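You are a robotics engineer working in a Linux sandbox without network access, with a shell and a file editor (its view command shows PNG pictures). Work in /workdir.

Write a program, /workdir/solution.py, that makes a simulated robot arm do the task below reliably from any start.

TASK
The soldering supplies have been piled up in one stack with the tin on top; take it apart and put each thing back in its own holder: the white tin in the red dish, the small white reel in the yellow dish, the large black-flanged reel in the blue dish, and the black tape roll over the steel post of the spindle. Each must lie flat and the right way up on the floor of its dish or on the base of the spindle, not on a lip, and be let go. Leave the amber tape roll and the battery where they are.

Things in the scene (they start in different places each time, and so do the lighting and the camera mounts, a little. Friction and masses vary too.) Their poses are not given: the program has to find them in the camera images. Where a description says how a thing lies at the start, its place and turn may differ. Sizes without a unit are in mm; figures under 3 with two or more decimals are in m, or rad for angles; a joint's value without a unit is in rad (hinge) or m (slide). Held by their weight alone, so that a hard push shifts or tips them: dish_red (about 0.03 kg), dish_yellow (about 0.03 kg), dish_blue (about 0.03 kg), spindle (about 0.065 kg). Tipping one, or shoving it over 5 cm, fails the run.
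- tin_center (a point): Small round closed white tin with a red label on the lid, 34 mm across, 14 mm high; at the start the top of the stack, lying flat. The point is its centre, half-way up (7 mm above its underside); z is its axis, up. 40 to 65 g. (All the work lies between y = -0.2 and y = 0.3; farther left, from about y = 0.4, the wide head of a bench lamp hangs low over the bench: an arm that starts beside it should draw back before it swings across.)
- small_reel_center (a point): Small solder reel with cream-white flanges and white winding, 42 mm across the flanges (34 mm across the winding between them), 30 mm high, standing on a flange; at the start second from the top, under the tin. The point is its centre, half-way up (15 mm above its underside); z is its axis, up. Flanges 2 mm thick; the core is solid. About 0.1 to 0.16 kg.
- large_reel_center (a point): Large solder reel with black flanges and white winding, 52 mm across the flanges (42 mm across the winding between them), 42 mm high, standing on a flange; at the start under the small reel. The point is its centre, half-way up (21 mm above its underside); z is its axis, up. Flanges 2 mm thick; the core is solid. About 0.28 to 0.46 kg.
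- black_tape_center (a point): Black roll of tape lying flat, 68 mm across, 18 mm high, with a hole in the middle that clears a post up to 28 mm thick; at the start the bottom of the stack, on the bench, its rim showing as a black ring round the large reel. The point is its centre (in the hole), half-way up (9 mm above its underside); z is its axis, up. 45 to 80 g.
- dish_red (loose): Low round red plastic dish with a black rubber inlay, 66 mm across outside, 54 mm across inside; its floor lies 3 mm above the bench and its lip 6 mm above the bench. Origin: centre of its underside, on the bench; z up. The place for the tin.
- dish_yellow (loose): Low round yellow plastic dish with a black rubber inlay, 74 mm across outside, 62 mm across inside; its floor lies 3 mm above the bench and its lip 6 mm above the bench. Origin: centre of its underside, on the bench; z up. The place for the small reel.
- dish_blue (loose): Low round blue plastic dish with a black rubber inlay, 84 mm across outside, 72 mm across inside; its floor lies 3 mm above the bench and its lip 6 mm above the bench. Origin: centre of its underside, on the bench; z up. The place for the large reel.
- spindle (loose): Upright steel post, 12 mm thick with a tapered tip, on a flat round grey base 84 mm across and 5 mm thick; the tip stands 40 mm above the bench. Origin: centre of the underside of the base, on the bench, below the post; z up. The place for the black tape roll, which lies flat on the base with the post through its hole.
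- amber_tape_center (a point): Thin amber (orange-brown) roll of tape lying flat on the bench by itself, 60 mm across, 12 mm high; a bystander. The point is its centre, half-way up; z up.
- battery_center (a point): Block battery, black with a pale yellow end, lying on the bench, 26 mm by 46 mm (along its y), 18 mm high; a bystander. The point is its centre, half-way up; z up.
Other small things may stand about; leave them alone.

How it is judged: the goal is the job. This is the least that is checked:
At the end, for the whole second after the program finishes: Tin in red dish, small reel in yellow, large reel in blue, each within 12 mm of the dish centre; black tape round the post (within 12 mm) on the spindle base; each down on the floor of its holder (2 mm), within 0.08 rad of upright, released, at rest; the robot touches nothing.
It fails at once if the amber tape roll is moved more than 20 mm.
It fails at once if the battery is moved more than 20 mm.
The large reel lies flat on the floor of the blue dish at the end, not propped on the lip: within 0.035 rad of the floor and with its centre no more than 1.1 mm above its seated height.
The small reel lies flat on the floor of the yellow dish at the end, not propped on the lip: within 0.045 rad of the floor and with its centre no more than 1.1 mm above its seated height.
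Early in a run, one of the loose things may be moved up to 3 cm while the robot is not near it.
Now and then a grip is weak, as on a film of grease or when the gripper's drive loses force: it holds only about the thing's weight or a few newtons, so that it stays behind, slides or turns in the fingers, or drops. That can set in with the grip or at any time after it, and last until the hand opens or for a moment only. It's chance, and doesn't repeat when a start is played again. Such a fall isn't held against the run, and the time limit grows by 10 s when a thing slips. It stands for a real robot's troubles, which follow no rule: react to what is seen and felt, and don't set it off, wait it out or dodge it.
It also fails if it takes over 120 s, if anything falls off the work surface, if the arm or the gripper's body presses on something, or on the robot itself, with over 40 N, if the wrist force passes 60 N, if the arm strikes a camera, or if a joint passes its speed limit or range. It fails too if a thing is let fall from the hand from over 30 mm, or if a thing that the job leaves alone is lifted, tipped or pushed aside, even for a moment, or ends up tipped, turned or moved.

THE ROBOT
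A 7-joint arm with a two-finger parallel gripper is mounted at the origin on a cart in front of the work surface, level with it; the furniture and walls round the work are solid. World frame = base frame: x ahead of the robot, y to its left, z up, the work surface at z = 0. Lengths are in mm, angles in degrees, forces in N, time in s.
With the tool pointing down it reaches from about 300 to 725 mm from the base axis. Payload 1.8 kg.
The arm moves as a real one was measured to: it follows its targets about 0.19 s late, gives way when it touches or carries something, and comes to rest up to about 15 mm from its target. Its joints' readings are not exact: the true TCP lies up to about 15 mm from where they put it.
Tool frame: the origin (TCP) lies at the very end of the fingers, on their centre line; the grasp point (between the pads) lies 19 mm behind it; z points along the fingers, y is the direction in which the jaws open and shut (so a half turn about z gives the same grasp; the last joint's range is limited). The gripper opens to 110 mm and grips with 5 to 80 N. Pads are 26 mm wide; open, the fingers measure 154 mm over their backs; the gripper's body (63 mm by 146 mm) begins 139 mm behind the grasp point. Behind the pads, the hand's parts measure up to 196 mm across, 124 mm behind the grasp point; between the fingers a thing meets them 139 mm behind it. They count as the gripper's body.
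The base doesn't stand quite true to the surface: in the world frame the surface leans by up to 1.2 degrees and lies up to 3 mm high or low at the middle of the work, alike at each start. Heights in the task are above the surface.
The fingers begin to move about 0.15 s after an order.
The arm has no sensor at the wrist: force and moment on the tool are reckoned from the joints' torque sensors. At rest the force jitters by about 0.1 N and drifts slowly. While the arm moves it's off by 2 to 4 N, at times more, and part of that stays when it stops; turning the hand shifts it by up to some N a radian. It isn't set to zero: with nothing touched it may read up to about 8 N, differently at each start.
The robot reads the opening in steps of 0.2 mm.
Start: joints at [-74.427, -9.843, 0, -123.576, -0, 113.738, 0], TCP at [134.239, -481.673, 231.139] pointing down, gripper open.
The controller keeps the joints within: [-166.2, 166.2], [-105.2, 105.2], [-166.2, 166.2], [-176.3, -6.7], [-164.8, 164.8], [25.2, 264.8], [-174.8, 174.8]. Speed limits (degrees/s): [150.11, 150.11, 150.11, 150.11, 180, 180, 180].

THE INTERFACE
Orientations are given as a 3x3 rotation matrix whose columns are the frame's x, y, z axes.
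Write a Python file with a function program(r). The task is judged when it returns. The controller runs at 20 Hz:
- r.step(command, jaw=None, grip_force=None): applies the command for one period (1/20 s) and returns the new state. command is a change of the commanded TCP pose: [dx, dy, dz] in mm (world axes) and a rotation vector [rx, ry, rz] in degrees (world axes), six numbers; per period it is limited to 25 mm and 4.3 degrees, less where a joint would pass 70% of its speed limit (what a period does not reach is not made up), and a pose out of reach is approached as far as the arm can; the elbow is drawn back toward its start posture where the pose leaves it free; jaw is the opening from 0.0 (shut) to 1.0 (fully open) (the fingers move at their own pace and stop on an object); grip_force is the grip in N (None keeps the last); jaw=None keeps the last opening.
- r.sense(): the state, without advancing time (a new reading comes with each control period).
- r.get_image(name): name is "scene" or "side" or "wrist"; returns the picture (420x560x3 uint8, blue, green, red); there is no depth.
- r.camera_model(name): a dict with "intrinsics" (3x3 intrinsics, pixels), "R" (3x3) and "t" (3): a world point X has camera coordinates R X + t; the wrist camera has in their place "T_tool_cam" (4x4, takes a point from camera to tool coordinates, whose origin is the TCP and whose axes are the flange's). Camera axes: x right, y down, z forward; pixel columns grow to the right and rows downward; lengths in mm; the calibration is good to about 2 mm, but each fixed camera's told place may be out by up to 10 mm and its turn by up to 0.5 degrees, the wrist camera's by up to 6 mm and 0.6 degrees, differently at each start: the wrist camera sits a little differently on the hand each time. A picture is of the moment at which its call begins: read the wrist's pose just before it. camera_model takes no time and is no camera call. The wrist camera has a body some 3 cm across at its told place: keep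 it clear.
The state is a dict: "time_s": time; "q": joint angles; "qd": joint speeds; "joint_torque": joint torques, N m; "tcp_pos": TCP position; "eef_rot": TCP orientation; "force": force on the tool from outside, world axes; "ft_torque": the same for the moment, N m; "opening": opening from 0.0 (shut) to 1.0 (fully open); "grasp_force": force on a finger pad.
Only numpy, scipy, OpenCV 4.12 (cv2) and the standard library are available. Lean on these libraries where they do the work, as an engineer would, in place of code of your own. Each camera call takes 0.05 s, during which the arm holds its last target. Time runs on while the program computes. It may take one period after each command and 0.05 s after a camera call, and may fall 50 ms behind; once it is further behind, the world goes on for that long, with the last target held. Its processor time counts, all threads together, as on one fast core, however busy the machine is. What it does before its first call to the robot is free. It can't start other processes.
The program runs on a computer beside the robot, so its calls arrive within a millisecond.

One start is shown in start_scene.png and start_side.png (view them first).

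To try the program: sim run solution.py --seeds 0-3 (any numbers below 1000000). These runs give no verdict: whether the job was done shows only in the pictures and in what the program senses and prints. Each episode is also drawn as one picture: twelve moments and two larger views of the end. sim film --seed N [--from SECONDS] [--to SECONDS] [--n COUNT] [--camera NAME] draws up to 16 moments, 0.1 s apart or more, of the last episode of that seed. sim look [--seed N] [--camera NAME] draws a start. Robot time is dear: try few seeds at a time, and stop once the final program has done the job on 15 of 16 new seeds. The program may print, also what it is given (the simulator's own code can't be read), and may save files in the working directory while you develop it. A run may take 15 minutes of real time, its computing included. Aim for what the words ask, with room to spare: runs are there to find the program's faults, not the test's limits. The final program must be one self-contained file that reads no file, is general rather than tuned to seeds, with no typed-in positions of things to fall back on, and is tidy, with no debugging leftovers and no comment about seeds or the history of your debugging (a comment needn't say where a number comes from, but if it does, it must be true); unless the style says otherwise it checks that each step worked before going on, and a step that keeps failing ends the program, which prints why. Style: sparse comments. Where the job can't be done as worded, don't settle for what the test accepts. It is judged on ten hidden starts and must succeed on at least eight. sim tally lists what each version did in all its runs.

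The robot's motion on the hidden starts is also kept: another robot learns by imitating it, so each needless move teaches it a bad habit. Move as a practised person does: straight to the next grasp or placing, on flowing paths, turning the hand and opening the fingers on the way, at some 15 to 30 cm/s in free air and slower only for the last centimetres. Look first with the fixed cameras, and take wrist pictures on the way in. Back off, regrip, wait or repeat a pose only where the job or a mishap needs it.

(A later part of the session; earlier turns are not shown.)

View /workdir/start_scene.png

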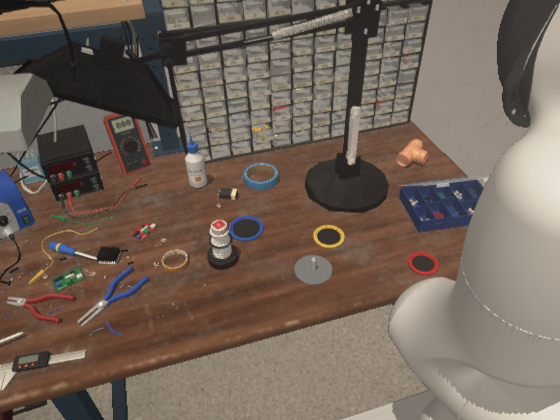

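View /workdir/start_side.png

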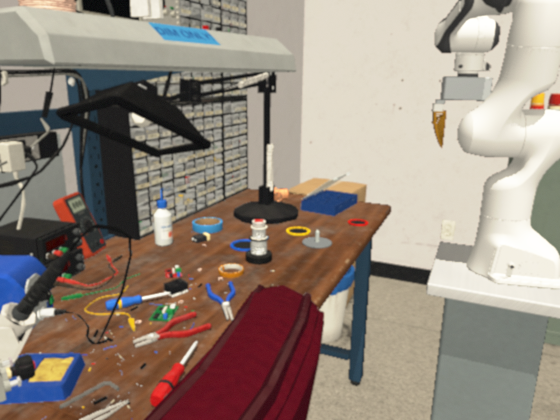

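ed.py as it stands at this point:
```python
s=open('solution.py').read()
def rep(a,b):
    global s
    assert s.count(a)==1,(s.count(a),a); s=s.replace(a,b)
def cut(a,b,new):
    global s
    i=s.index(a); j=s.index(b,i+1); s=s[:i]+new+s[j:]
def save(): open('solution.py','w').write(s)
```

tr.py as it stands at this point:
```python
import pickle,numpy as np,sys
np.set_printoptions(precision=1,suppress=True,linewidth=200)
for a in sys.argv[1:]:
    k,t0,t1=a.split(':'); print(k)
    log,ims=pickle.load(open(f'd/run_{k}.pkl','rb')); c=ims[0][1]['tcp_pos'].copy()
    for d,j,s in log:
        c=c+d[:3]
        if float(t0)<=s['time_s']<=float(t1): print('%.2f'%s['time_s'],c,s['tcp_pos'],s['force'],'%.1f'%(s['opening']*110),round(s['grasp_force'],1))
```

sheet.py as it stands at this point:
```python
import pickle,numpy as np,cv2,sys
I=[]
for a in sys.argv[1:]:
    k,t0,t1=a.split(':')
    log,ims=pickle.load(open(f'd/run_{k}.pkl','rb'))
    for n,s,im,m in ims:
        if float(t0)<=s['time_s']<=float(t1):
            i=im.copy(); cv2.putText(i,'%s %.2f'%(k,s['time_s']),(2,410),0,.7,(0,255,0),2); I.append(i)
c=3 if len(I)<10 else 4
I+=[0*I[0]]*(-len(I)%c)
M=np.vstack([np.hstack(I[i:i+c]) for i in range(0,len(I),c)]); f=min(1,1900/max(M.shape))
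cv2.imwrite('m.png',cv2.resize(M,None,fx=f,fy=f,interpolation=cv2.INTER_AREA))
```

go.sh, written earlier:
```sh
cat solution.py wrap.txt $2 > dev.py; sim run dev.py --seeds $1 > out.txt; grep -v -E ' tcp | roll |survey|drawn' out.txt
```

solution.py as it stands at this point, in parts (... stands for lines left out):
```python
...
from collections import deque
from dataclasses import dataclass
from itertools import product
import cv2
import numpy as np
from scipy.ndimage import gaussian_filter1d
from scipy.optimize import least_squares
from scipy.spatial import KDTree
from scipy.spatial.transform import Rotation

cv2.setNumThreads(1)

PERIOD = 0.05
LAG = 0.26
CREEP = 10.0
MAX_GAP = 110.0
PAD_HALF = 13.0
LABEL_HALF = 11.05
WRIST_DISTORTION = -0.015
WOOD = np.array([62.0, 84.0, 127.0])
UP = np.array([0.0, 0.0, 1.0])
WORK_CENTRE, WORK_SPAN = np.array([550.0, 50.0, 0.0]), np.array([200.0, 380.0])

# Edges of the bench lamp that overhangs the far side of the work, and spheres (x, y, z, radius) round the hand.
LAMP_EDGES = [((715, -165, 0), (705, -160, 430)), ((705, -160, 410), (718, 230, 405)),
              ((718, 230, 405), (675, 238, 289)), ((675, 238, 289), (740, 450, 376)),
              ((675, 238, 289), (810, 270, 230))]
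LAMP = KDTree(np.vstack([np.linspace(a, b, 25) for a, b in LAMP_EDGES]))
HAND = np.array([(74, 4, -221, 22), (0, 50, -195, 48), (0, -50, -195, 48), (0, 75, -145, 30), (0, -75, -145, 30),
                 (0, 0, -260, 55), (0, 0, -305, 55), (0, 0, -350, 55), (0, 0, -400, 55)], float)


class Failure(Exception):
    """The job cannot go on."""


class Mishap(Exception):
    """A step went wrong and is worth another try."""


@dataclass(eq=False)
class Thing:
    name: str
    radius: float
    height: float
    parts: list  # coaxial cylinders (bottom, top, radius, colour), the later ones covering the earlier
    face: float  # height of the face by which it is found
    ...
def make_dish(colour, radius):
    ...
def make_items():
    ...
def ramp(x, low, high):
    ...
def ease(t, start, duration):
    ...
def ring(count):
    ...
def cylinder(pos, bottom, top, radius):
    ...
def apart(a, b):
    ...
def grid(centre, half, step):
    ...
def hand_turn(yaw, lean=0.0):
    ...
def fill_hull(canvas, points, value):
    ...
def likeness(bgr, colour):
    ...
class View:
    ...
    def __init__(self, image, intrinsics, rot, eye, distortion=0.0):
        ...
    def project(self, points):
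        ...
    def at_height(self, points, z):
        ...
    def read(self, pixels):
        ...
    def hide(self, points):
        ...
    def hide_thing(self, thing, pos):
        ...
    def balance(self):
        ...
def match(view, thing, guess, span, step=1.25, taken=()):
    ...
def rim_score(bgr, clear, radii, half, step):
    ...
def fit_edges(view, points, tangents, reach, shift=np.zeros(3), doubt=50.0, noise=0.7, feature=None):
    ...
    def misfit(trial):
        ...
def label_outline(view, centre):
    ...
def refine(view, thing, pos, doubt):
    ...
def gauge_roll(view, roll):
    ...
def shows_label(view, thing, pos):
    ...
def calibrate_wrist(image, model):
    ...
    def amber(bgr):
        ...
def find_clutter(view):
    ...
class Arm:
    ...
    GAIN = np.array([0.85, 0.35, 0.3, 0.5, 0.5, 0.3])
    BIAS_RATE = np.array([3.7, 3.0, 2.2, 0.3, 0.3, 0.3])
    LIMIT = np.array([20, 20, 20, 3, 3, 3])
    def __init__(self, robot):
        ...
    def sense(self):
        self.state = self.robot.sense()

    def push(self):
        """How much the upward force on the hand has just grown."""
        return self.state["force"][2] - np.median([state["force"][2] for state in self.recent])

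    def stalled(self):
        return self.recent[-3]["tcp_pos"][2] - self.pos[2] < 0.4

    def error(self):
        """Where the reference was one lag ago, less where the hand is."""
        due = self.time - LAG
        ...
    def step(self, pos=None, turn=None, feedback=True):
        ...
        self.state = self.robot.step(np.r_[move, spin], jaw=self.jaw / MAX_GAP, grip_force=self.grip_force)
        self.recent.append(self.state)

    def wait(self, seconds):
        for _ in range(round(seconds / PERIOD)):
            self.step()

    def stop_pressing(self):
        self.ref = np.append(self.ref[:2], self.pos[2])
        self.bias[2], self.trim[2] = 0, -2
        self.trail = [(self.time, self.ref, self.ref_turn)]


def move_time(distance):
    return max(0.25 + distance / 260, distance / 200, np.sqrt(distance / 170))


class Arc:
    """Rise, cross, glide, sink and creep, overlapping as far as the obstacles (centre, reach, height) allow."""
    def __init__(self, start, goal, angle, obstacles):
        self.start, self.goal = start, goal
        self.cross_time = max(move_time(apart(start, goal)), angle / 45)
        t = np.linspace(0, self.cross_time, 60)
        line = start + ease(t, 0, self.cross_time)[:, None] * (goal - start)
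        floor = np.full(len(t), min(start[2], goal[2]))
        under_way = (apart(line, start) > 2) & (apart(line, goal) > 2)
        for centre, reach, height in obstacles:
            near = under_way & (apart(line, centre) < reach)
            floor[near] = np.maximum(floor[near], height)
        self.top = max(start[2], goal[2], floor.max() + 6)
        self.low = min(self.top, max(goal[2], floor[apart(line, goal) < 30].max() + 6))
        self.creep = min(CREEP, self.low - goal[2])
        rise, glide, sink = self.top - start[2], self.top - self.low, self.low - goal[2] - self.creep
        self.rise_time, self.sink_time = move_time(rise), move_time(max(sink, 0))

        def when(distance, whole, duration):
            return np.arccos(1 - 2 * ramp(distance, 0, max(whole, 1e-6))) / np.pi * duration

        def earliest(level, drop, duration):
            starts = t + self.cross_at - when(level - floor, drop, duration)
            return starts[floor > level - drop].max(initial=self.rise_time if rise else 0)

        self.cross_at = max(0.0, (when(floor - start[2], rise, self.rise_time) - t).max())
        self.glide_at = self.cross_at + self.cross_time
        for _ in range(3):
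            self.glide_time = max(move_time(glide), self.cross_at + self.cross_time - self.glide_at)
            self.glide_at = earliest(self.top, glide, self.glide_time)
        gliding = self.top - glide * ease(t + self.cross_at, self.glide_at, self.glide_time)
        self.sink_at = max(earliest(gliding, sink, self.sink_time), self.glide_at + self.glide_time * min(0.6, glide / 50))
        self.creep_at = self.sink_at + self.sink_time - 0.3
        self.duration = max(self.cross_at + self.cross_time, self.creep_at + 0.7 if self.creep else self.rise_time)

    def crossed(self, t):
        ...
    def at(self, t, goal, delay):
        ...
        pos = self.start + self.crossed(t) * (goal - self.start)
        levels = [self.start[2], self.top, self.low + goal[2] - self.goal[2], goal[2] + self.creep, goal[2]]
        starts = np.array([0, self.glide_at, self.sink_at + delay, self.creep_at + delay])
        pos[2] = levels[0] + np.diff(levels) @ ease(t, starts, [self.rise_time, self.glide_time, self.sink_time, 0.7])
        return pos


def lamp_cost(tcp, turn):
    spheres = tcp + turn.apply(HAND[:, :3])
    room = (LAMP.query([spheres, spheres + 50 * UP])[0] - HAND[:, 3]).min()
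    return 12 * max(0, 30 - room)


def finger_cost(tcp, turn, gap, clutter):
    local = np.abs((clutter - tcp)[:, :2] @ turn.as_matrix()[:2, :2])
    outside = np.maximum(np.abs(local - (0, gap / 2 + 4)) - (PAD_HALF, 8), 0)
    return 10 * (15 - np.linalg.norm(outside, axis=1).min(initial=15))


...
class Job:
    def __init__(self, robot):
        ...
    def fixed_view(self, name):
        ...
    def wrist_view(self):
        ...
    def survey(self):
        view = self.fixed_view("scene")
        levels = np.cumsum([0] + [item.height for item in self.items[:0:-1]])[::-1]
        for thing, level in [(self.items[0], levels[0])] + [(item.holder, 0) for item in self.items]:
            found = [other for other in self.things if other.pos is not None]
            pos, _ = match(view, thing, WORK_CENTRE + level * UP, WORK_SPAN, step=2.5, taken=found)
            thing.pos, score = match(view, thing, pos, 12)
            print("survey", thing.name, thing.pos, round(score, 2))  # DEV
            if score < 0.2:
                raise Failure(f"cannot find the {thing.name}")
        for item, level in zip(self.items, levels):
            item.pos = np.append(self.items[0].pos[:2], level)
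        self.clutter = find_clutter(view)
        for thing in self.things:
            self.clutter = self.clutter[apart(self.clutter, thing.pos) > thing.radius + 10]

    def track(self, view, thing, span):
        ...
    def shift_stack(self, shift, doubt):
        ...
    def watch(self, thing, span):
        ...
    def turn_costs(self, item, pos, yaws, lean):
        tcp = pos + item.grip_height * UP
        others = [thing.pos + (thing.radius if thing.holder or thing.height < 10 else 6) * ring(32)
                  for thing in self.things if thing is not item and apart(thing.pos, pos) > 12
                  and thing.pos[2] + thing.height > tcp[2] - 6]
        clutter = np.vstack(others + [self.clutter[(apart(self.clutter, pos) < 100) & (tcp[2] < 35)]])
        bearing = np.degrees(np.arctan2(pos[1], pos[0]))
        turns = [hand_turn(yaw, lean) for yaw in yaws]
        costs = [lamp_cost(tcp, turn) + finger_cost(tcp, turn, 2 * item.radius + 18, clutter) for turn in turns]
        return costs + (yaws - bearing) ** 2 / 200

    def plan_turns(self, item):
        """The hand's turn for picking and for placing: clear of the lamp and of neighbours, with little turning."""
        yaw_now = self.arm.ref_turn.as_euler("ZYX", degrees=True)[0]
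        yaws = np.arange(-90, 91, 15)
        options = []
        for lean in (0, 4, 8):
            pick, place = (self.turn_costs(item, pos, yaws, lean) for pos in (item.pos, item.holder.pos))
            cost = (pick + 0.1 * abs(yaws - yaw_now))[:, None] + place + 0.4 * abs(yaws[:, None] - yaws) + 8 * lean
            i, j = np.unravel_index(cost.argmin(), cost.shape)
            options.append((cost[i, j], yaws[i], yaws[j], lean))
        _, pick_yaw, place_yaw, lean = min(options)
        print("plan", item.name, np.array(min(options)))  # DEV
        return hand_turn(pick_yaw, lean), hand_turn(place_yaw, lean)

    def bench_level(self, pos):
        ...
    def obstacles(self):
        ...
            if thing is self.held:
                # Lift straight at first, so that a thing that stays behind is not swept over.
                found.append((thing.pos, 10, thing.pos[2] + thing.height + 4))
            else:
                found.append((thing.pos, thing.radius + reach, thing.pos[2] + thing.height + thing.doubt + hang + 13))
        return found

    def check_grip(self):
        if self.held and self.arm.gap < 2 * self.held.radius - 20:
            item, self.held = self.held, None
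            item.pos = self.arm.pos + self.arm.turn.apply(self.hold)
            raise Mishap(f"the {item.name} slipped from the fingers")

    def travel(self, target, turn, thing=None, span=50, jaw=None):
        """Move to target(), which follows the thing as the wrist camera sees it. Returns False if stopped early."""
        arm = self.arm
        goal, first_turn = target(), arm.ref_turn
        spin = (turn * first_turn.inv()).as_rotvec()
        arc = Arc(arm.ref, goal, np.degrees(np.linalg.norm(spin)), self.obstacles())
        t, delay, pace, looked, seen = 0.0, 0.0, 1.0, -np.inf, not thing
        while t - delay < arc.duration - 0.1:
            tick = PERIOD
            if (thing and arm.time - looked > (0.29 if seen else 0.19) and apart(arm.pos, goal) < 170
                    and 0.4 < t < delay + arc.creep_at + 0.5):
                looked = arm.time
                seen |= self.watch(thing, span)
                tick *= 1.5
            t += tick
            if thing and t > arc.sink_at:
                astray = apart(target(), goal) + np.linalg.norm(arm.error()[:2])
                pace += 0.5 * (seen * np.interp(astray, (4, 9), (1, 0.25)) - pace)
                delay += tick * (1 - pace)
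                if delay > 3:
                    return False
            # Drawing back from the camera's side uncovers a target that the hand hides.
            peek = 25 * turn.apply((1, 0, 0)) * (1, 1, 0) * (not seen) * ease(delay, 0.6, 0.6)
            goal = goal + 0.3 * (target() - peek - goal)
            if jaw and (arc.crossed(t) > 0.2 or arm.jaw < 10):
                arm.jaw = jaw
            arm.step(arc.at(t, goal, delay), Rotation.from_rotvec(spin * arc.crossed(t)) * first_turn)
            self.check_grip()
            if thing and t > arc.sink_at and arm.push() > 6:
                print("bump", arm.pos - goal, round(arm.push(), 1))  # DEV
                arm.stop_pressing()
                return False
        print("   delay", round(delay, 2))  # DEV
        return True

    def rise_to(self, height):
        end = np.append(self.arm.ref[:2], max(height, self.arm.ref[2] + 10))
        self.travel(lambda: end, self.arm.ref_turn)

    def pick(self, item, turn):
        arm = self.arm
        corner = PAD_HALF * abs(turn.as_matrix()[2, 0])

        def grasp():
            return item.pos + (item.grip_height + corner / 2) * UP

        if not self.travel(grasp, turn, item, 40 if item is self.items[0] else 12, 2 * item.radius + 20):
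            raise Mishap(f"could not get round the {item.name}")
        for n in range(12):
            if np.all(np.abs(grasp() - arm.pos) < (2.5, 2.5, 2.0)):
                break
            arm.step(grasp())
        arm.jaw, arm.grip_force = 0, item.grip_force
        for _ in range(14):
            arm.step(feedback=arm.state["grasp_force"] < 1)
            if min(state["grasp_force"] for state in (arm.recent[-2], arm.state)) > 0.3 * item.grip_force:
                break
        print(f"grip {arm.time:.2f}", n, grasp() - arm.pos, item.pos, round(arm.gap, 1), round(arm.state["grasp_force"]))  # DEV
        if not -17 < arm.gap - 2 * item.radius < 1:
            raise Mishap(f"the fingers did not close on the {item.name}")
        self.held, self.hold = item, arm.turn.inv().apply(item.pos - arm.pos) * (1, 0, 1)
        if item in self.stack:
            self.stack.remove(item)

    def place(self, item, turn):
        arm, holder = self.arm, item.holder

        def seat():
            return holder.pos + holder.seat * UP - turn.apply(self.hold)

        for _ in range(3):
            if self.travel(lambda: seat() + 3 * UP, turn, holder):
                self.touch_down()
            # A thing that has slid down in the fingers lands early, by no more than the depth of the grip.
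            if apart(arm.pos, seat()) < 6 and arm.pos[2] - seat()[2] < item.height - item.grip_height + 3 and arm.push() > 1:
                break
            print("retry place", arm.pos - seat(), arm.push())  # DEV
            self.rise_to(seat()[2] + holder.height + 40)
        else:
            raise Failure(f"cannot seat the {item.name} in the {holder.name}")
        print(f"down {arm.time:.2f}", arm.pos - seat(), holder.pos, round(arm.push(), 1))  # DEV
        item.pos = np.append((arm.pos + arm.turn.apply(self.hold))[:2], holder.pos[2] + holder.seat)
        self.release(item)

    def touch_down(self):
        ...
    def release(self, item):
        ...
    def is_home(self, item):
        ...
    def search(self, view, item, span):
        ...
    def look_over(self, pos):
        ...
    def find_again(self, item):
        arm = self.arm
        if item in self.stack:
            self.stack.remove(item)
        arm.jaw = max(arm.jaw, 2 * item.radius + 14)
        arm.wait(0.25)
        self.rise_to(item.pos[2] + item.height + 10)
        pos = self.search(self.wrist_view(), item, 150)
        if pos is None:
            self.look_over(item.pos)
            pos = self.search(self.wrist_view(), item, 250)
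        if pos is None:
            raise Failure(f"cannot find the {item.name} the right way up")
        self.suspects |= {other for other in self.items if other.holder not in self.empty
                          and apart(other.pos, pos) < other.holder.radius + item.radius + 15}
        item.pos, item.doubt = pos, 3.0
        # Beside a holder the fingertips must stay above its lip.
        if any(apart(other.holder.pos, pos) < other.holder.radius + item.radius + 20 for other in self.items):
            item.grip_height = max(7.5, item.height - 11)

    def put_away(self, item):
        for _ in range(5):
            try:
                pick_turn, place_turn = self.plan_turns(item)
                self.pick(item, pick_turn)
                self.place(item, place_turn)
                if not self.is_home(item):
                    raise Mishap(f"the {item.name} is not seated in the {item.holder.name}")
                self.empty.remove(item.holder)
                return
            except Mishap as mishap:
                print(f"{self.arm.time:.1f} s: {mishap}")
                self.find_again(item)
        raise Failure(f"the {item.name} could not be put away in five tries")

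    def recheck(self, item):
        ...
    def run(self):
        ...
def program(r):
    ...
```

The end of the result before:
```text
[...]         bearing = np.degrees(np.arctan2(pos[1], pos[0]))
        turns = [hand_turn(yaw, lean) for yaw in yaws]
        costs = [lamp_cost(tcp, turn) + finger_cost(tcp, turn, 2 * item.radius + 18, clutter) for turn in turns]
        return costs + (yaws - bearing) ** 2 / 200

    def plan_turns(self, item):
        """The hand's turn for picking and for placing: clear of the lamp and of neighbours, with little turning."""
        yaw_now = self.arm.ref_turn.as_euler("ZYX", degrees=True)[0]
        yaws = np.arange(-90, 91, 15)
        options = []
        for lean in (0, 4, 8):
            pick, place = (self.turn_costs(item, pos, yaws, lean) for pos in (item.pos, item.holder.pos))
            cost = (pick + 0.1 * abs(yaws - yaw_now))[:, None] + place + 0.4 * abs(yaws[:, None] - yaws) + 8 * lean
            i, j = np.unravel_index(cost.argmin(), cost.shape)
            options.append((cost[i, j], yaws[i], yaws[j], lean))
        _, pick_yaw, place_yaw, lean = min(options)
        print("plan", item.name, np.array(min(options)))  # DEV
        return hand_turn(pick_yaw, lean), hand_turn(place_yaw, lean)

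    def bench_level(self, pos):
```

```bash
cd /workdir; python3 - <<'E'
from ed import *
cut("# Edges of the bench lamp","class Failure",'''# Edges of the furniture that overhangs the work: the black lamp's post, arm and head, and the parts box's lid.
FURNITURE_EDGES = [((715, -165, 0), (705, -160, 430)), ((705, -160, 410), (718, 230, 405)),
                   ((718, 230, 405), (675, 238, 289)), ((675, 238, 289), (740, 450, 376)),
                   ((675, 238, 289), (810, 270, 230)),
                   ((531, -274, 128), (637, -296, 45)), ((531, -274, 128), (490, -470, 128))]
FURNITURE = KDTree(np.vstack([np.linspace(a, b, 25) for a, b in FURNITURE_EDGES]))
# Spheres (x, y, z, radius) in the tool frame round the camera, the gripper's body and the wrist; and round a finger.
HAND = np.array([(74, 4, -221, 22), (0, 50, -195, 48), (0, -50, -195, 48),
                 (0, 0, -260, 55), (0, 0, -305, 55), (0, 0, -350, 55), (0, 0, -400, 55)], float)
FINGER = np.array([(0, 10, -60, 17), (0, 14, -100, 20), (0, 20, -140, 26)], float)


''')
cut("def lamp_cost","def finger_cost",'''def furniture_cost(tcp, turn, gap):
    finger = FINGER + (0, gap / 2, 0, 0)
    spheres = np.vstack([HAND, finger, finger * (1, -1, 1, 1)])
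    centres = tcp + turn.apply(spheres[:, :3])
    room = (FURNITURE.query([centres, centres + 50 * UP])[0] - spheres[:, 3]).min()
    return 12 * max(0, 30 - room)


''')
rep("        costs = [lamp_cost(tcp, turn) + finger_cost(tcp, turn, 2 * item.radius + 18, clutter) for turn in turns]","        gap = 2 * item.radius + 20\n        costs = [furniture_cost(tcp, turn, gap) + finger_cost(tcp, turn, gap, clutter) for turn in turns]")
rep("clear of the lamp and of neighbours","clear of furniture and neighbours")
rep("if score < 0.2:","if score < 0.3:")
save()
E
sh go.sh 100,108,111,202,203,208 | grep -v -E '^ +(grip) '; grep plan out.txt | awk -F'[' '{printf "["$2} NR%4==0{print ""}'; grep delay out.txt | awk '{printf $2" "}'
```

```text
seed 100: ran (27.82 s, 0.12 s of it while the program computed)
  peaks (forces smoothed over 0.04 s; joint_speed as a share of its limit): {'wrist_N': 4.58, 'joint_speed': 0.37}
    key 19108
    down 8.17 [0.2 0.3 2.5] [516.4  69.7   1.9] 1.8
    home tin [-0.6  1.1  4.5]
    down 13.72 [ 0.4 -0.3 -0.1] [ 422.2 -140.7    8.6] 3.2
    home small reel [ 0.2 -0.5  2.7]
    down 19.92 [-0.7  0.7 -0.9] [439.1 194.4   5.3] 4.5
    home large reel [0.1 0.1 2. ]
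    down 25.47 [ 0.6 -0.3  4.5] [627.2 167.7   3.8] 1.6
    home black tape [-0.9 -1.   5.5]
    All four things are in their holders.
seed 108: ran (27.07 s, 0.12 s of it while the program computed)
  peaks (forces smoothed over 0.04 s; joint_speed as a share of its limit): {'wrist_N': 5.54, 'joint_speed': 0.34}
    key 20486
    down 7.17 [ 1.3 -1.8 -1.3] [647.3 114.2   1.1] 3.7
    home tin [ 1.5 -2.   6.2]
    down 12.43 [-4.7 -0.8  5.6] [424.4  53.8   6.6] 5.4
    home small reel [-1.8  0.   2.2]
    down 18.32 [ 0.7 -0.3 -3.4] [ 426.2 -126.4   13.6] 5.1
    home large reel [ 2.4 -0.2  2.5]
    down 24.73 [ 1.7 -1.3  1.4] [506.1 267.    4. ] 4.0
    home black tape [ 1.5 -1.4  4.8]
    All four things are in their holders.
seed 111: ran (28.77 s, 0.12 s of it while the program computed)
  peaks (forces smoothed over 0.04 s; joint_speed as a share of its limit): {'wrist_N': 4.82, 'joint_speed': 0.21}
    key 40631
    down 6.33 [0.4 0.7 3.5] [548.  121.2   2.1] 4.2
    home tin [0.9 0.8 3.1]
    down 12.93 [ 0.3 -0.8  2.4] [546.1 226.5   1.8] 1.9
    home small reel [-0.5 -0.6  2.6]
    down 19.82 [ 0.5 -0.9 -0.2] [677.9  87.8   6.9] 1.6
    home large reel [-0.2 -1.   3.5]
    down 26.43 [-0.  -0.2 -1.8] [550.6 -24.9   9.6] 6.0
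    home black tape [ 0.4 -0.6  4.5]
    All four things are in their holders.
seed 202: ran (24.87 s, 0.12 s of it while the program computed)
  peaks (forces smoothed over 0.04 s; joint_speed as a share of its limit): {'wrist_N': 5.53, 'joint_speed': 0.39}
    key 24250
    down 6.67 [ 1.3 -2.5 -0.6] [599.1 105.5   8.1] 5.4
    home tin [ 1.6 -2.4  2.4]
    down 11.62 [-0.1 -1.2  0.5] [543.2  -3.2   8.7] 4.4
    home small reel [-0.1 -1.3  2.9]
    down 16.82 [ 0.1 -0.1  0.2] [472.7 187.5   7. ] 5.5
    home large reel [ 0.2 -0.8  2.2]
    down 22.52 [0.4 0.1 1.4] [ 407.  -254.3   13.8] 6.5
    home black tape [ 2.  -0.3  4.6]
    All four things are in their holders.
seed 203: ran (39.83 s, 0.23 s of it while the program computed)
  peaks (forces smoothed over 0.04 s; joint_speed as a share of its limit): {'wrist_N': 5.3, 'joint_speed': 0.33}
    key 6609
    5.6 s: the tin slipped from the fingers
    search [411.7 230.9  92.6] [446.  209.7  92.6] 0.11 0.2
    search [428.2 215.5  14.2] [357.7 320.3  14.5] 0.1 0.37
    search [428.2 215.5  14.2] [369.5 306.5  14.2] 0.11 0.1
    search [428.2 215.5  14.2] [388.  290.3  14.2] 0.06 0.25
    search [411.7 230.9  92.6] [422.8 234.6  92.6] 0.48 1.0
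       label area 301
    9.8 s: the tin slipped from the fingers
    search [411.7 230.9  92.6] [447.8 210.4  92.6] 0.13 0.16
    search [435.5 220.5  14.1] [363.2 323.1  14. ] 0.12 0.45
    search [435.5 220.5  14.1] [581.3 210.6  14.4] 0.11 0.43
    search [435.5 220.5  14.1] [363.7 152.3  14.1] 0.09 0.18
    search [411.7 230.9  92.6] [425.2 231.5  92.7] 0.44 1.0
       label area 282
    down 16.02 [ 1.2  0.6 -2. ] [540.1  71.3   5.7] 5.3
    home tin [1.4 1.  2.6]
    down 22.43 [ 0.6  0.1 -4.3] [717.9 112.8   8. ] 1.5
    home small reel [2.1 0.7 3.6]
    down 29.48 [ 0.4  0.3 -4.9] [ 460.7 -141.9   12.7] 5.5
    home large reel [ 1.3  0.6 -0.2]
    down 37.48 [ 0.5  0.2 -4.9] [ 439.4 -277.9   14.6] 6.2
    home black tape [3.4 0.  4.8]
    All four things are in their holders.
seed 208: ran (27.86 s, 0.11 s of it while the program computed)
  peaks (forces smoothed over 0.04 s; joint_speed as a share of its limit): {'wrist_N': 5.49, 'joint_speed': 0.32}
    key 32963
    down 6.81 [-0.  -0.4 -4.8] [ 466.  -114.9   14.5] 8.3
    home tin [ 0.7 -0.7  0.1]
    down 12.56 [ 0.9 -2.4  0.4] [569.4 279.2   3.8] 5.6
    home small reel [ 0.8 -2.9  2.9]
    down 18.96 [ 1.1  1.3 -2.4] [ 441.5 -299.7   16.4] 6.5
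    home large reel [2.8 0.8 2.7]
    down 25.51 [ 1.4 -0.8 -2.7] [453.5 257.5   7. ] 6.6
    home black tape [ 3.3 -1.1  4.9]
    All four things are in their holders.
6 run
[ 92.7 -45.  -30.    8. ][ 35.7 -15.  -15.    4. ][35.6 15.  15.   4. ][39.7  0.  15.   4. ]
[8.2 0.  0.  0. ][0.5 0.  0.  0. ][1.6 0.  0.  0. ][ 20.6 -30.  -15.    0. ]
[ 10. -15. -15.   0.][ 15.2 -30.  -15.    0. ][109.9 -30.    0.    8. ][140.2 -75.  -45.    0. ]
[8.1 0.  0.  0. ][0.1 0.  0.  0. ][2.2 0.  0.  0. ][ 95.9 -15.    0.    0. ]
[10.3 15.  15.   0. ][ 2.7 15.  15.   0. ][ 2.7 15.  15.   0. ][614.8   0.    0.    8. ]
[128.6   0.    0.    0. ][159.3   0.    0.    0. ][  8.3 -15.  -15.    0. ][ 7.3 30.  30.   0. ]
[  8.6 -15.  -15.    0. ][ 12.1 -15.  -15.    0. ]0.08 0.45 0.2 0.11 0.13 0.38 0.25 0.35 0.0 0.09 0.36 0.22 0.37 0.02 0.56 0.07 0.19 0.0 0.09 0.23 0.1 0.17 0.05 0.23 0.13 0.29 0.0 0.0 0.27 0.1 0.2 0.13 0.26 0.06 0.11 0.0 0.0 0.0 0.0 0.42 0.0 0.0 0.39 0.34 0.3 0.17 0.05 0.17 0.1 0.07 0.0 0.04 0.06 0.14 0.3 0.2 0.2 0.17 0.09 0.0
```

```bash
cd /workdir; awk "/^seed 203:/{f=1;next} /^seed/{f=0} f" out.txt | grep -E 'plan|grip|roll|\] tin' | cut -c1-125; python3 tr.py 6609:4.3:5.8 6609:8.7:9.9; python3 sheet.py 6609:4:13.8
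```

View /workdir/m.png

```text
    plan tin [10.3 15.  15.   0. ]
      3.11 tcp [357.   80.8 155.6] tin [414.2 232.8  90. ] 0.6 [414.7 231.8  90.3] 1.0 9.5
      3.41 tcp [378.4 144.9 145.5] tin [412.7 231.8  90.3] 0.61 [413.3 231.1  90.8] 1.0 7.8
      3.71 tcp [395.2 190.4 140. ] tin [413.3 231.1  90.8] 0.52 [412.6 230.8  91.6] 1.0 5.9
         roll 0.0 5.9
      4.01 tcp [406.1 219.5 135. ] tin [412.6 230.8  91.6] 0.51 [412.3 230.9  92.8] 0.9 4.8
         roll 0.0 4.8
      4.31 tcp [412.1 231.1 119.6] tin [412.3 230.9  92.8] 0.49 [411.7 230.9  92.6] 1.0 4.3
         roll 0.0 4.3
    grip 4.96 1 [ 0.6 -1.2  0.3] [411.7 230.9  92.6] 30.9 15
    plan tin [ 2.7 15.  15.   0. ]
      7.82 tcp [404.5 229.5 138.4] tin [422.8 236.6  92.6] 0.44 [422.6 235.2  92.8] 1.0 2.9
      8.12 tcp [421.2 237.3 127.8] tin [422.6 235.2  92.8] 0.45 [422.  235.   92.7] 1.0 3.0
      8.42 tcp [424.7 237.7 119.3] tin [422.  235.   92.7] 0.45 [421.5 235.1  92.7] 1.0 3.0
    grip 9.17 2 [-0.8 -0.5 -0.3] [421.5 235.1  92.7] 29.6 15
    plan tin [ 2.7 15.  15.   0. ]
      12.03 tcp [413.2 227.3 136.9] tin [425.2 231.5  92.7] 0.45 [425.1 231.8  92.7] 1.0 3.0
      12.32 tcp [425.3 232.8 126. ] tin [425.1 231.8  92.7] 0.42 [424.5 231.8  92.6] 1.0 3.0
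      12.62 tcp [426.9 234.5 112.6] tin [424.5 231.8  92.6] 0.41 [424.  231.9  92.6] 1.0 3.0
    grip 13.28 2 [-0.7 -0.9 -1.1] [424.  231.9  92.6] 29.4 15
      16.27 tcp [542.1  72.2  13.6] tin [541.3  71.9   8.7] 0.72 [541.5  72.3   8.4] 1.0 2.8
    plan small reel [614.8   0.    0.    8. ]
    grip 18.98 0 [ 0.2  0.6 -0. ] [412.2 233.4  62.6] 31.6 18
    plan large reel [128.6   0.    0.    0. ]
    grip 25.88 1 [ 1.5 -0.   0.1] [413.3 231.4  20.6] 39.3 28
    plan black tape [159.3   0.    0.    0. ]
    grip 33.12 0 [-0.5 -1.3  0.1] [412.7 229.9   1.7] 63.4 20
6609
4.31 [417.4 232.9 103.1] [412.1 231.1 119.6] [0.7 4.1 3.8] 54.1 0.0
4.41 [416.  232.2 100.7] [413.2 232.2 112.1] [1.2 3.5 2.6] 54.1 0.0
4.46 [415.2 231.7  99.1] [413.3 232.5 108.9] [1.3 3.1 2.1] 54.1 0.0
4.51 [414.7 231.2  97.9] [413.4 232.7 106.1] [1.3 3.5 2.2] 54.1 0.0
4.56 [414.4 230.8  97.4] [413.4 232.7 103.8] [1.6 3.7 2.3] 54.1 0.0
4.61 [414.1 230.5  97.2] [413.2 232.6 101.9] [1.2 3.9 2.2] 54.1 0.0
4.66 [413.9 230.4  97.2] [412.8 232.4 100.3] [1.2 4.3 2. ] 54.1 0.0
4.71 [414.  230.3  97.5] [412.3 232.2  99.2] [1.6 4.3 2. ] 54.1 0.0
4.76 [414.2 230.3  97.7] [411.7 232.   98.5] [1.6 4.  2.4] 54.1 0.0
4.81 [414.6 230.2  97.8] [411.3 232.   98.2] [1.7 4.1 2.6] 54.1 0.0
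4.86 [415.  230.2  97.8] [411.1 232.1  98.1] [1.7 4.  2.5] 44.9 0.0
4.91 [415.2 230.   97.8] [411.1 232.2  98.2] [1.7 4.4 2. ] 30.9 14.9
4.96 [415.2 230.   97.8] [411.2 232.1  98.4] [1.9 4.1 1.8] 30.9 15.0
5.01 [415.1 229.8  98.8] [411.4 232.   98.5] [1.8 4.2 1.7] 30.9 15.0
5.06 [415.1 229.6 101.6] [411.6 231.8  98.7] [1.7 4.1 1.4] 30.9 15.0
5.11 [415.  229.6 105.9] [411.7 231.6  98.8] [1.6 4.1 1.2] 29.9 16.6
5.16 [415.1 229.2 110.7] [411.9 231.5  99. ] [1.4 3.9 1.2] 30.6 8.4
5.21 [416.4 227.4 115.3] [412.  231.5  99.1] [1.1 4.2 1.1] 30.9 7.9
5.26 [418.9 224.  119. ] [412.2 231.5  99.5] [0.8 4.1 0.5] 30.9 7.8
5.31 [422.6 219.  121.7] [412.9 231.5 100.6] [0.2 4.3 0.5] 30.9 7.8
5.36 [426.9 212.6 123. ] [414.5 231.1 102.5] [ 0.2  4.6 -0.2] 30.6 7.8
5.41 [431.7 204.8 123.5] [416.6 229.5 105. ] [ 0.1  5.6 -0.6] 30.6 7.8
5.46 [437.6 196.  122.8] [419.5 226.5 108. ] [-0.3  6.6  0.3] 30.4 7.8
5.51 [444.7 186.3 120.5] [423.2 221.9 110.9] [0.2 5.7 1.3] 24.4 0.4
5.56 [452.8 176.1 116.9] [427.9 215.4 113.6] [0.6 6.6 2.3] 8.6 0.0
5.61 [452.8 176.4 116.3] [433.4 207.9 115.6] [0.5 7.2 1.4] 3.0 0.0
5.66 [453.  176.6 115.6] [439.4 199.1 117. ] [0.4 5.5 1.6] 1.0 0.0
5.71 [453.6 177.  114.7] [444.5 190.3 117.6] [0.8 3.7 3.1] 0.5 0.0
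5.76 [455.4 177.2 113.7] [448.3 183.2 117.5] [0.6 2.4 3. ] 9.6 0.0
6609
8.72 [426.  234.3  97.8] [421.3 236.4 104.2] [0.5 2.9 3. ] 54.1 0.0
8.77 [426.3 234.3  97.6] [421.3 236.1 102.5] [0.1 3.2 2.3] 54.1 0.0
8.82 [426.2 234.3  97.6] [421.5 235.9 101.1] [-0.   3.4  2.7] 54.1 0.0
8.87 [426.1 234.3  97.7] [421.8 235.7 100.1] [-0.2  3.5  2.6] 54.1 0.0
8.92 [425.8 234.2  97.7] [422.1 235.6  99.5] [-0.4  3.6  2.5] 54.1 0.0
8.97 [425.5 234.1  97.7] [422.3 235.6  99.1] [-0.4  3.6  2.6] 54.1 0.0
9.02 [425.3 234.   97.6] [422.4 235.5  99. ] [-0.5  3.5  2.4] 54.1 0.0
9.07 [425.  233.9  97.6] [422.4 235.6  99. ] [-0.5  3.5  2.8] 44.9 0.0
9.12 [424.8 233.8  97.5] [422.4 235.6  99. ] [-0.5  3.4  2.5] 29.6 16.8
9.17 [424.8 233.8  97.5] [422.3 235.7  99. ] [-0.5  3.4  2.4] 29.6 15.0
9.22 [424.7 233.7  98.5] [422.3 235.7  99. ] [-0.5  3.4  2.7] 29.6 15.0
9.27 [424.6 233.5 101.4] [422.3 235.7  99. ] [-0.6  3.4  2.4] 29.6 15.0
9.32 [424.4 233.4 105.7] [422.3 235.7  99. ] [-0.5  3.4  2.6] 29.9 11.0
9.37 [424.5 233.1 110.5] [422.3 235.8  99. ] [-0.6  3.4  2.3] 32.3 2.1
9.42 [425.7 231.2 115.1] [422.3 235.8  99.1] [-0.6  3.4  2. ] 32.6 1.4
9.47 [428.  227.6 118.9] [422.5 235.9  99.6] [-0.6  3.5  1.8] 32.8 1.4
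9.52 [431.4 222.4 121.5] [423.2 235.9 100.7] [-0.9  3.8  0.8] 32.8 1.3
9.57 [435.4 215.8 122.7] [424.6 235.5 102.7] [-1.5  4.1  0.5] 32.8 1.3
9.62 [440.  207.7 122.9] [426.5 234.1 105.4] [-1.7  4.  -0.3] 32.6 1.3
9.67 [445.6 198.6 121.8] [429.  231.2 108.3] [-2.5  5.1  0.2] 31.6 1.3
9.72 [452.4 188.5 119.5] [432.2 226.7 111.3] [-1.7  5.6 -0. ] 15.6 0.0
9.77 [460.2 177.9 115.7] [436.3 220.7 113.7] [-1.7  5.3  0.9] 5.4 0.0
9.82 [460.4 177.9 115.2] [441.3 213.1 115.2] [-0.5  5.   0.9] 2.0 0.0
9.87 [460.7 178.  114.5] [446.8 204.  116. ] [-0.7  5.2  0.9] 0.7 0.0
```

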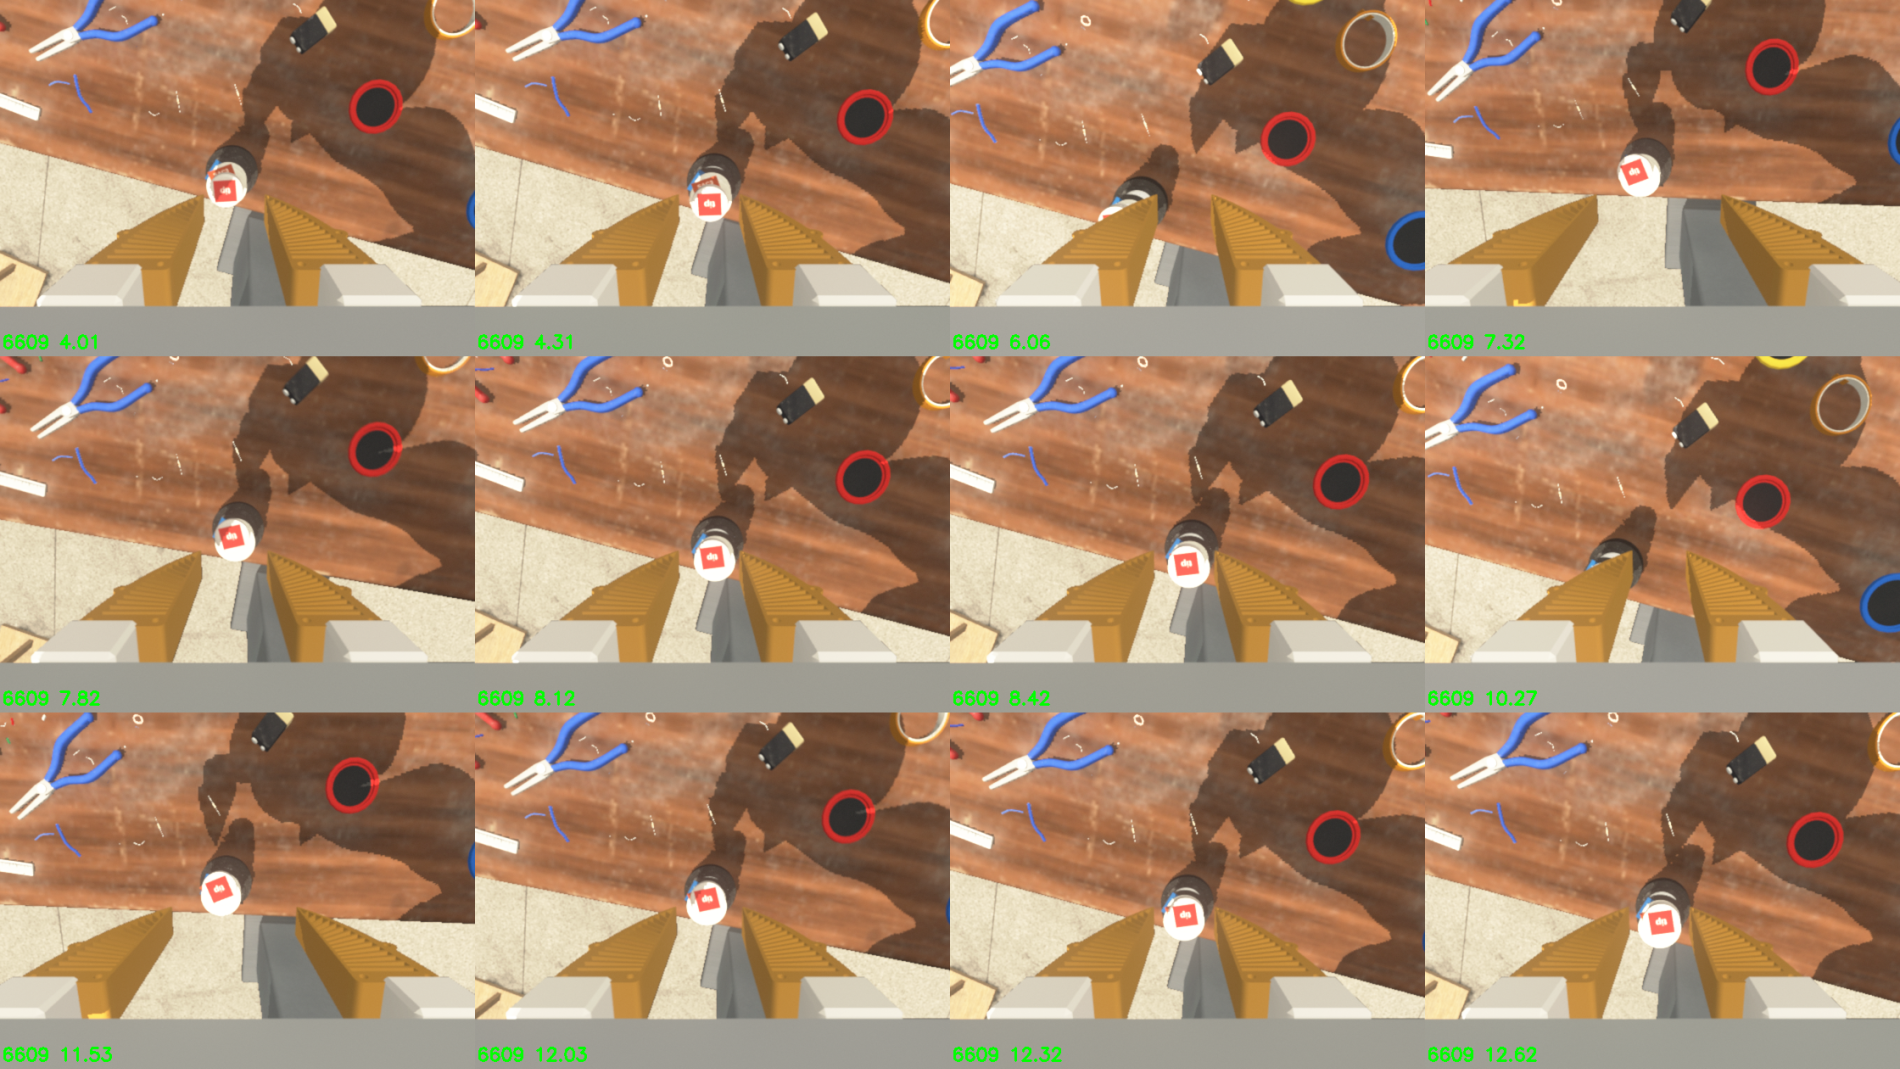

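```bash
cd /workdir; python3 - <<'E'
from ed import *
rep('''@dataclass(eq=False)''','''class WeakGrip(Exception):
    """The grip has faded before the thing has left its place."""


@dataclass(eq=False)''')
cut("    def check_grip","    def travel",'''    def check_grip(self):
        arm, item = self.arm, self.held
        if not item:
            return
        if arm.gap < 2 * item.radius - 20:
            self.held = None
            item.pos = arm.recent[-4]["tcp_pos"] + arm.turn.apply(self.hold)
            raise Mishap(f"the {item.name} slipped from the fingers")
        moved = np.linalg.norm(arm.pos + arm.turn.apply(self.hold) - item.pos)
        if moved < 6 and max(arm.pad_forces()) < 0.65 * item.grip_force:
            raise WeakGrip

''')
rep("    def stalled","""    def pad_forces(self):
        return self.recent[-2]["grasp_force"], self.state["grasp_force"]

    def stalled""")
rep('min(state["grasp_force"] for state in (arm.recent[-2], arm.state))','min(arm.pad_forces())')
rep("    def pick(self, item, turn):","    def approach(self, item, turn):")
rep("item.grip_height + corner / 2","item.grip_height + 0.7 * corner")
rep('''            arm.step(grasp())
''','''            arm.step(grasp())

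    def grip(self, item):
        arm = self.arm
''')
rep("for n in range(12)","for _ in range(12)");rep("n, grasp() - arm.pos, item.pos,","item.pos - arm.pos, item.pos,")
rep('''    def place(self''','''    def carry(self, item, turn):
        arm = self.arm
        for _ in range(3):
            self.grip(item)
            start = arm.ref, arm.ref_turn, arm.bias.copy(), arm.trim.copy()
            try:
                return self.place(item, turn)
            except WeakGrip:
                print(f"{arm.time:.1f} s: the grip on the {item.name} is weak; gripping again")
                arm.hold_at(*start)
                self.release(item)
                self.track(self.wrist_view(), item, 8)
        raise Mishap(f"no firm grip on the {item.name}")

    def place(self''')
cut("    def stop_pressing","def move_time",'''    def hold_at(self, pos, turn, bias, trim):
        self.ref, self.ref_turn, self.bias, self.trim = pos, turn, bias, trim
        self.trail = [(self.time, pos, turn)]

    def stop_pressing(self):
        self.bias[2], self.trim[2] = 0, -2
        self.hold_at(np.append(self.ref[:2], self.pos[2]), self.ref_turn, self.bias, self.trim)


''')
rep('''                self.pick(item, pick_turn)
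                self.place(item, place_turn)''','''                self.approach(item, pick_turn)
                self.carry(item, place_turn)''')
rep("        self.cross_at = max(0.0, (when(floor - start[2], rise, self.rise_time) - t).max())","        self.cross_at = (when(floor - start[2], rise, self.rise_time) + LIFT_LAG - t)[floor > start[2]].max(initial=0)")
rep("CREEP = 10.0","LIFT_LAG = 0.1\nCREEP = 10.0")
rep("        self.rise_to(item.pos[2] + item.height + 10)\n","        above = np.append(item.pos[:2], max(item.pos[2] + item.height + 20, arm.ref[2]))\n        self.travel(lambda: above, arm.ref_turn)\n        arm.wait(0.15)\n")
rep("for lean in (0, 4, 8):","for lean in (0, 4, 8, 14):")
rep("np.array([550.0, 50.0, 0.0]), np.array([200.0, 380.0])","np.array([555.0, 40.0, 0.0]), np.array([205.0, 400.0])")
save()
E
cat >> wrap.txt <<'E'
E
cat > exp4.txt <<'E'

class Weak:
    def __init__(s,r): s.r=r; s.job=None; s.n={}; s.on=False
    def __getattr__(s,k): return getattr(s.r,k)
    def step(s,c,jaw=None,grip_force=None):
        h=s.job.held
        if h:
            s.n[h]=s.n.get(h,1+len(s.n))-1
            if s.n[h]==0: s.on=True
        if jaw>0: s.on=False
        return s.r.step(c,jaw=jaw,grip_force=5 if s.on else grip_force)
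def _program(r):
    d=Weak(r); d.job=Job(d); d.job.run()
E
sh go.sh 203 exp4.txt; sed -i 's/SALT=0/SALT=1/; s/integers(2,28)/integers(4,34)/' exp2.txt; sh go.sh 12-14 exp2.txt | grep -v -E '^ +(grip|down)'
```

```text
seed 203: ran (34.93 s, 0.12 s of it while the program computed)
  peaks (forces smoothed over 0.04 s; joint_speed as a share of its limit): {'wrist_N': 5.4, 'joint_speed': 0.35}
    key 6609
    grip 4.97 [ 0.6 -1.2 -5.7] [411.7 230.9  92.6] 30.9 15
    5.1 s: the grip on the tin is weak; gripping again
    grip 5.67 [ 0.1 -0.4 -6.8] [411.9 231.1  92.8] 30.9 15
    down 8.38 [ 0.6  0.1 -2.7] [540.5  70.9   6.6] 7.4
    home tin [1.4 0.4 2.2]
    grip 11.43 [-1.   2.8 -6.2] [412.  234.7  62.6] 36.0 19
    11.6 s: the grip on the small reel is weak; gripping again
    grip 12.18 [-1.4  0.5 -4.9] [411.8 233.9  64.9] 35.6 18
    down 15.47 [ 0.2 -0.4 -3.5] [717.8 114.    9.2] 4.3
    home small reel [1.7 0.9 1.9]
    grip 19.02 [  1.1   0.4 -13.5] [412.7 231.7  20.6] 44.4 28
    19.2 s: the grip on the large reel is weak; gripping again
    grip 19.88 [  0.9   0.2 -12.7] [413.  231.2  21.3] 44.4 28
    down 23.52 [ 0.9  0.6 -4.4] [ 460.7 -142.4   12.9] 6.7
    home large reel [3.3 0.8 2.2]
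    grip 27.27 [-0.4 -1.2 -5.9] [412.7 229.9   1.7] 64.4 20
    27.5 s: the grip on the black tape is weak; gripping again
    grip 28.12 [ 2.3  1.2 -6.8] [415.3 230.2   2. ] 64.2 20
    down 32.58 [ 1.1 -0.  -4.7] [ 439.3 -277.9   14.8] 6.2
    home black tape [ 4.3 -0.4  4.8]
    All four things are in their holders.
1 run
seed 12: ran (10.92 s, 0.27 s of it while the program computed)
  peaks (forces smoothed over 0.04 s; joint_speed as a share of its limit): {'wrist_N': 2.48, 'joint_speed': 0.35}
    key 23535
    INJECT tin 6.33 [489.5 294.6 117.3]
    6.9 s: the tin slipped from the fingers
    search [448.5 336.4  94.6] [465.9 333.2  94.5] 0.2 0.35
    search [549.5 241.6   7.9] [475.1 242.8   7.7] 0.24 0.39
    search [549.5 241.6   7.9] [401.  367.3   7.8] 0.22 0.39
    search [549.5 241.6   7.9] [368.8 685.    7.7] 0.13 0.0
    search [448.5 336.4  94.6] [471.6 321.3  94.7] 0.12 0.2
    search [549.5 241.6   7.9] [477.1 240.4   7.8] 0.51 0.59
       label area 0
    search [549.5 241.6   7.9] [505.9 103.    7.8] 0.2 0.27
    search [549.5 241.6   7.9] [496.   67.    7.8] 0.22 0.29
    Stopped cannot find the tin the right way up
seed 13: ran (47.23 s, 0.12 s of it while the program computed)
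  peaks (forces smoothed over 0.04 s; joint_speed as a share of its limit): {'wrist_N': 4.91, 'joint_speed': 0.55}
    key 15572
    INJECT tin 5.88 [621.3 196.1 118.1]
    6.5 s: the tin slipped from the fingers
    search [619.6 202.   95.8] [622.1 196.7  95.8] 0.23 0.47
    search [553.  125.7   7.2] [577.5 164.5   7.3] 0.71 0.85
       label area 359
    home tin [ 0.3 -0.3  3.3]
    INJECT small reel 16.82 [624.7 202.6  84.4]
    17.3 s: the small reel slipped from the fingers
    search [619.6 202.   65.8] [630.3 184.3  65.1] 0.7 0.67
       label area 185
    home small reel [ 3.2 -0.9  3.2]
    INJECT large reel 28.38 [457.8 247.4  53.7]
    28.9 s: the large reel slipped from the fingers
    search [619.6 202.   23.8] [592.1 214.3  24. ] 0.28 0.35
    search [459.8 249.    5.6] [457.8 233.6   6. ] 0.41 0.5
       label area 297
    home large reel [ 0.6 -0.5  2. ]
    INJECT black tape 37.12 [627.5 206.3  32.5]
    37.6 s: the black tape slipped from the fingers
    search [620.6 182.5   8.7] [628.7 190.8   8.7] 0.81 0.84
    home black tape [ 1.7 -0.7  4.9]
    All four things are in their holders.
seed 14: ran (39.38 s, 0.12 s of it while the program computed)
  peaks (forces smoothed over 0.04 s; joint_speed as a share of its limit): {'wrist_N': 11.19, 'joint_speed': 0.34}
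    key 39843
    INJECT tin 5.53 [ 458.5 -197.6   35.6]
    home tin [-2.2  1.3  3. ]
    INJECT small reel 8.97 [ 533.2 -106.5   79.5]
    9.5 s: the small reel slipped from the fingers
    search [ 528.4 -105.1   69.7] [ 528.1 -107.4   70.1] 0.56 0.62
       label area 96
    home small reel [ 0.9 -0.7  2.4]
    INJECT large reel 18.98 [ 529.1 -105.1   42.7]
    19.5 s: the large reel slipped from the fingers
    search [ 528.4 -105.1   27.7] [ 534.6 -105.7   28.2] 0.45 0.5
       label area 262
    home large reel [ 0.7 -2.   2. ]
    INJECT black tape 30.62 [601.1  25.1  69.8]
    bump [0.4 0.2 5.9] 9.8
    31.5 s: the black tape is not seated in the spindle
    search [602.4  24.9   8.8] [601.9  51.2   9.3] 0.62 0.58
    home black tape [ 2.1 -0.7  5.6]
    All four things are in their holders.
3 run
```

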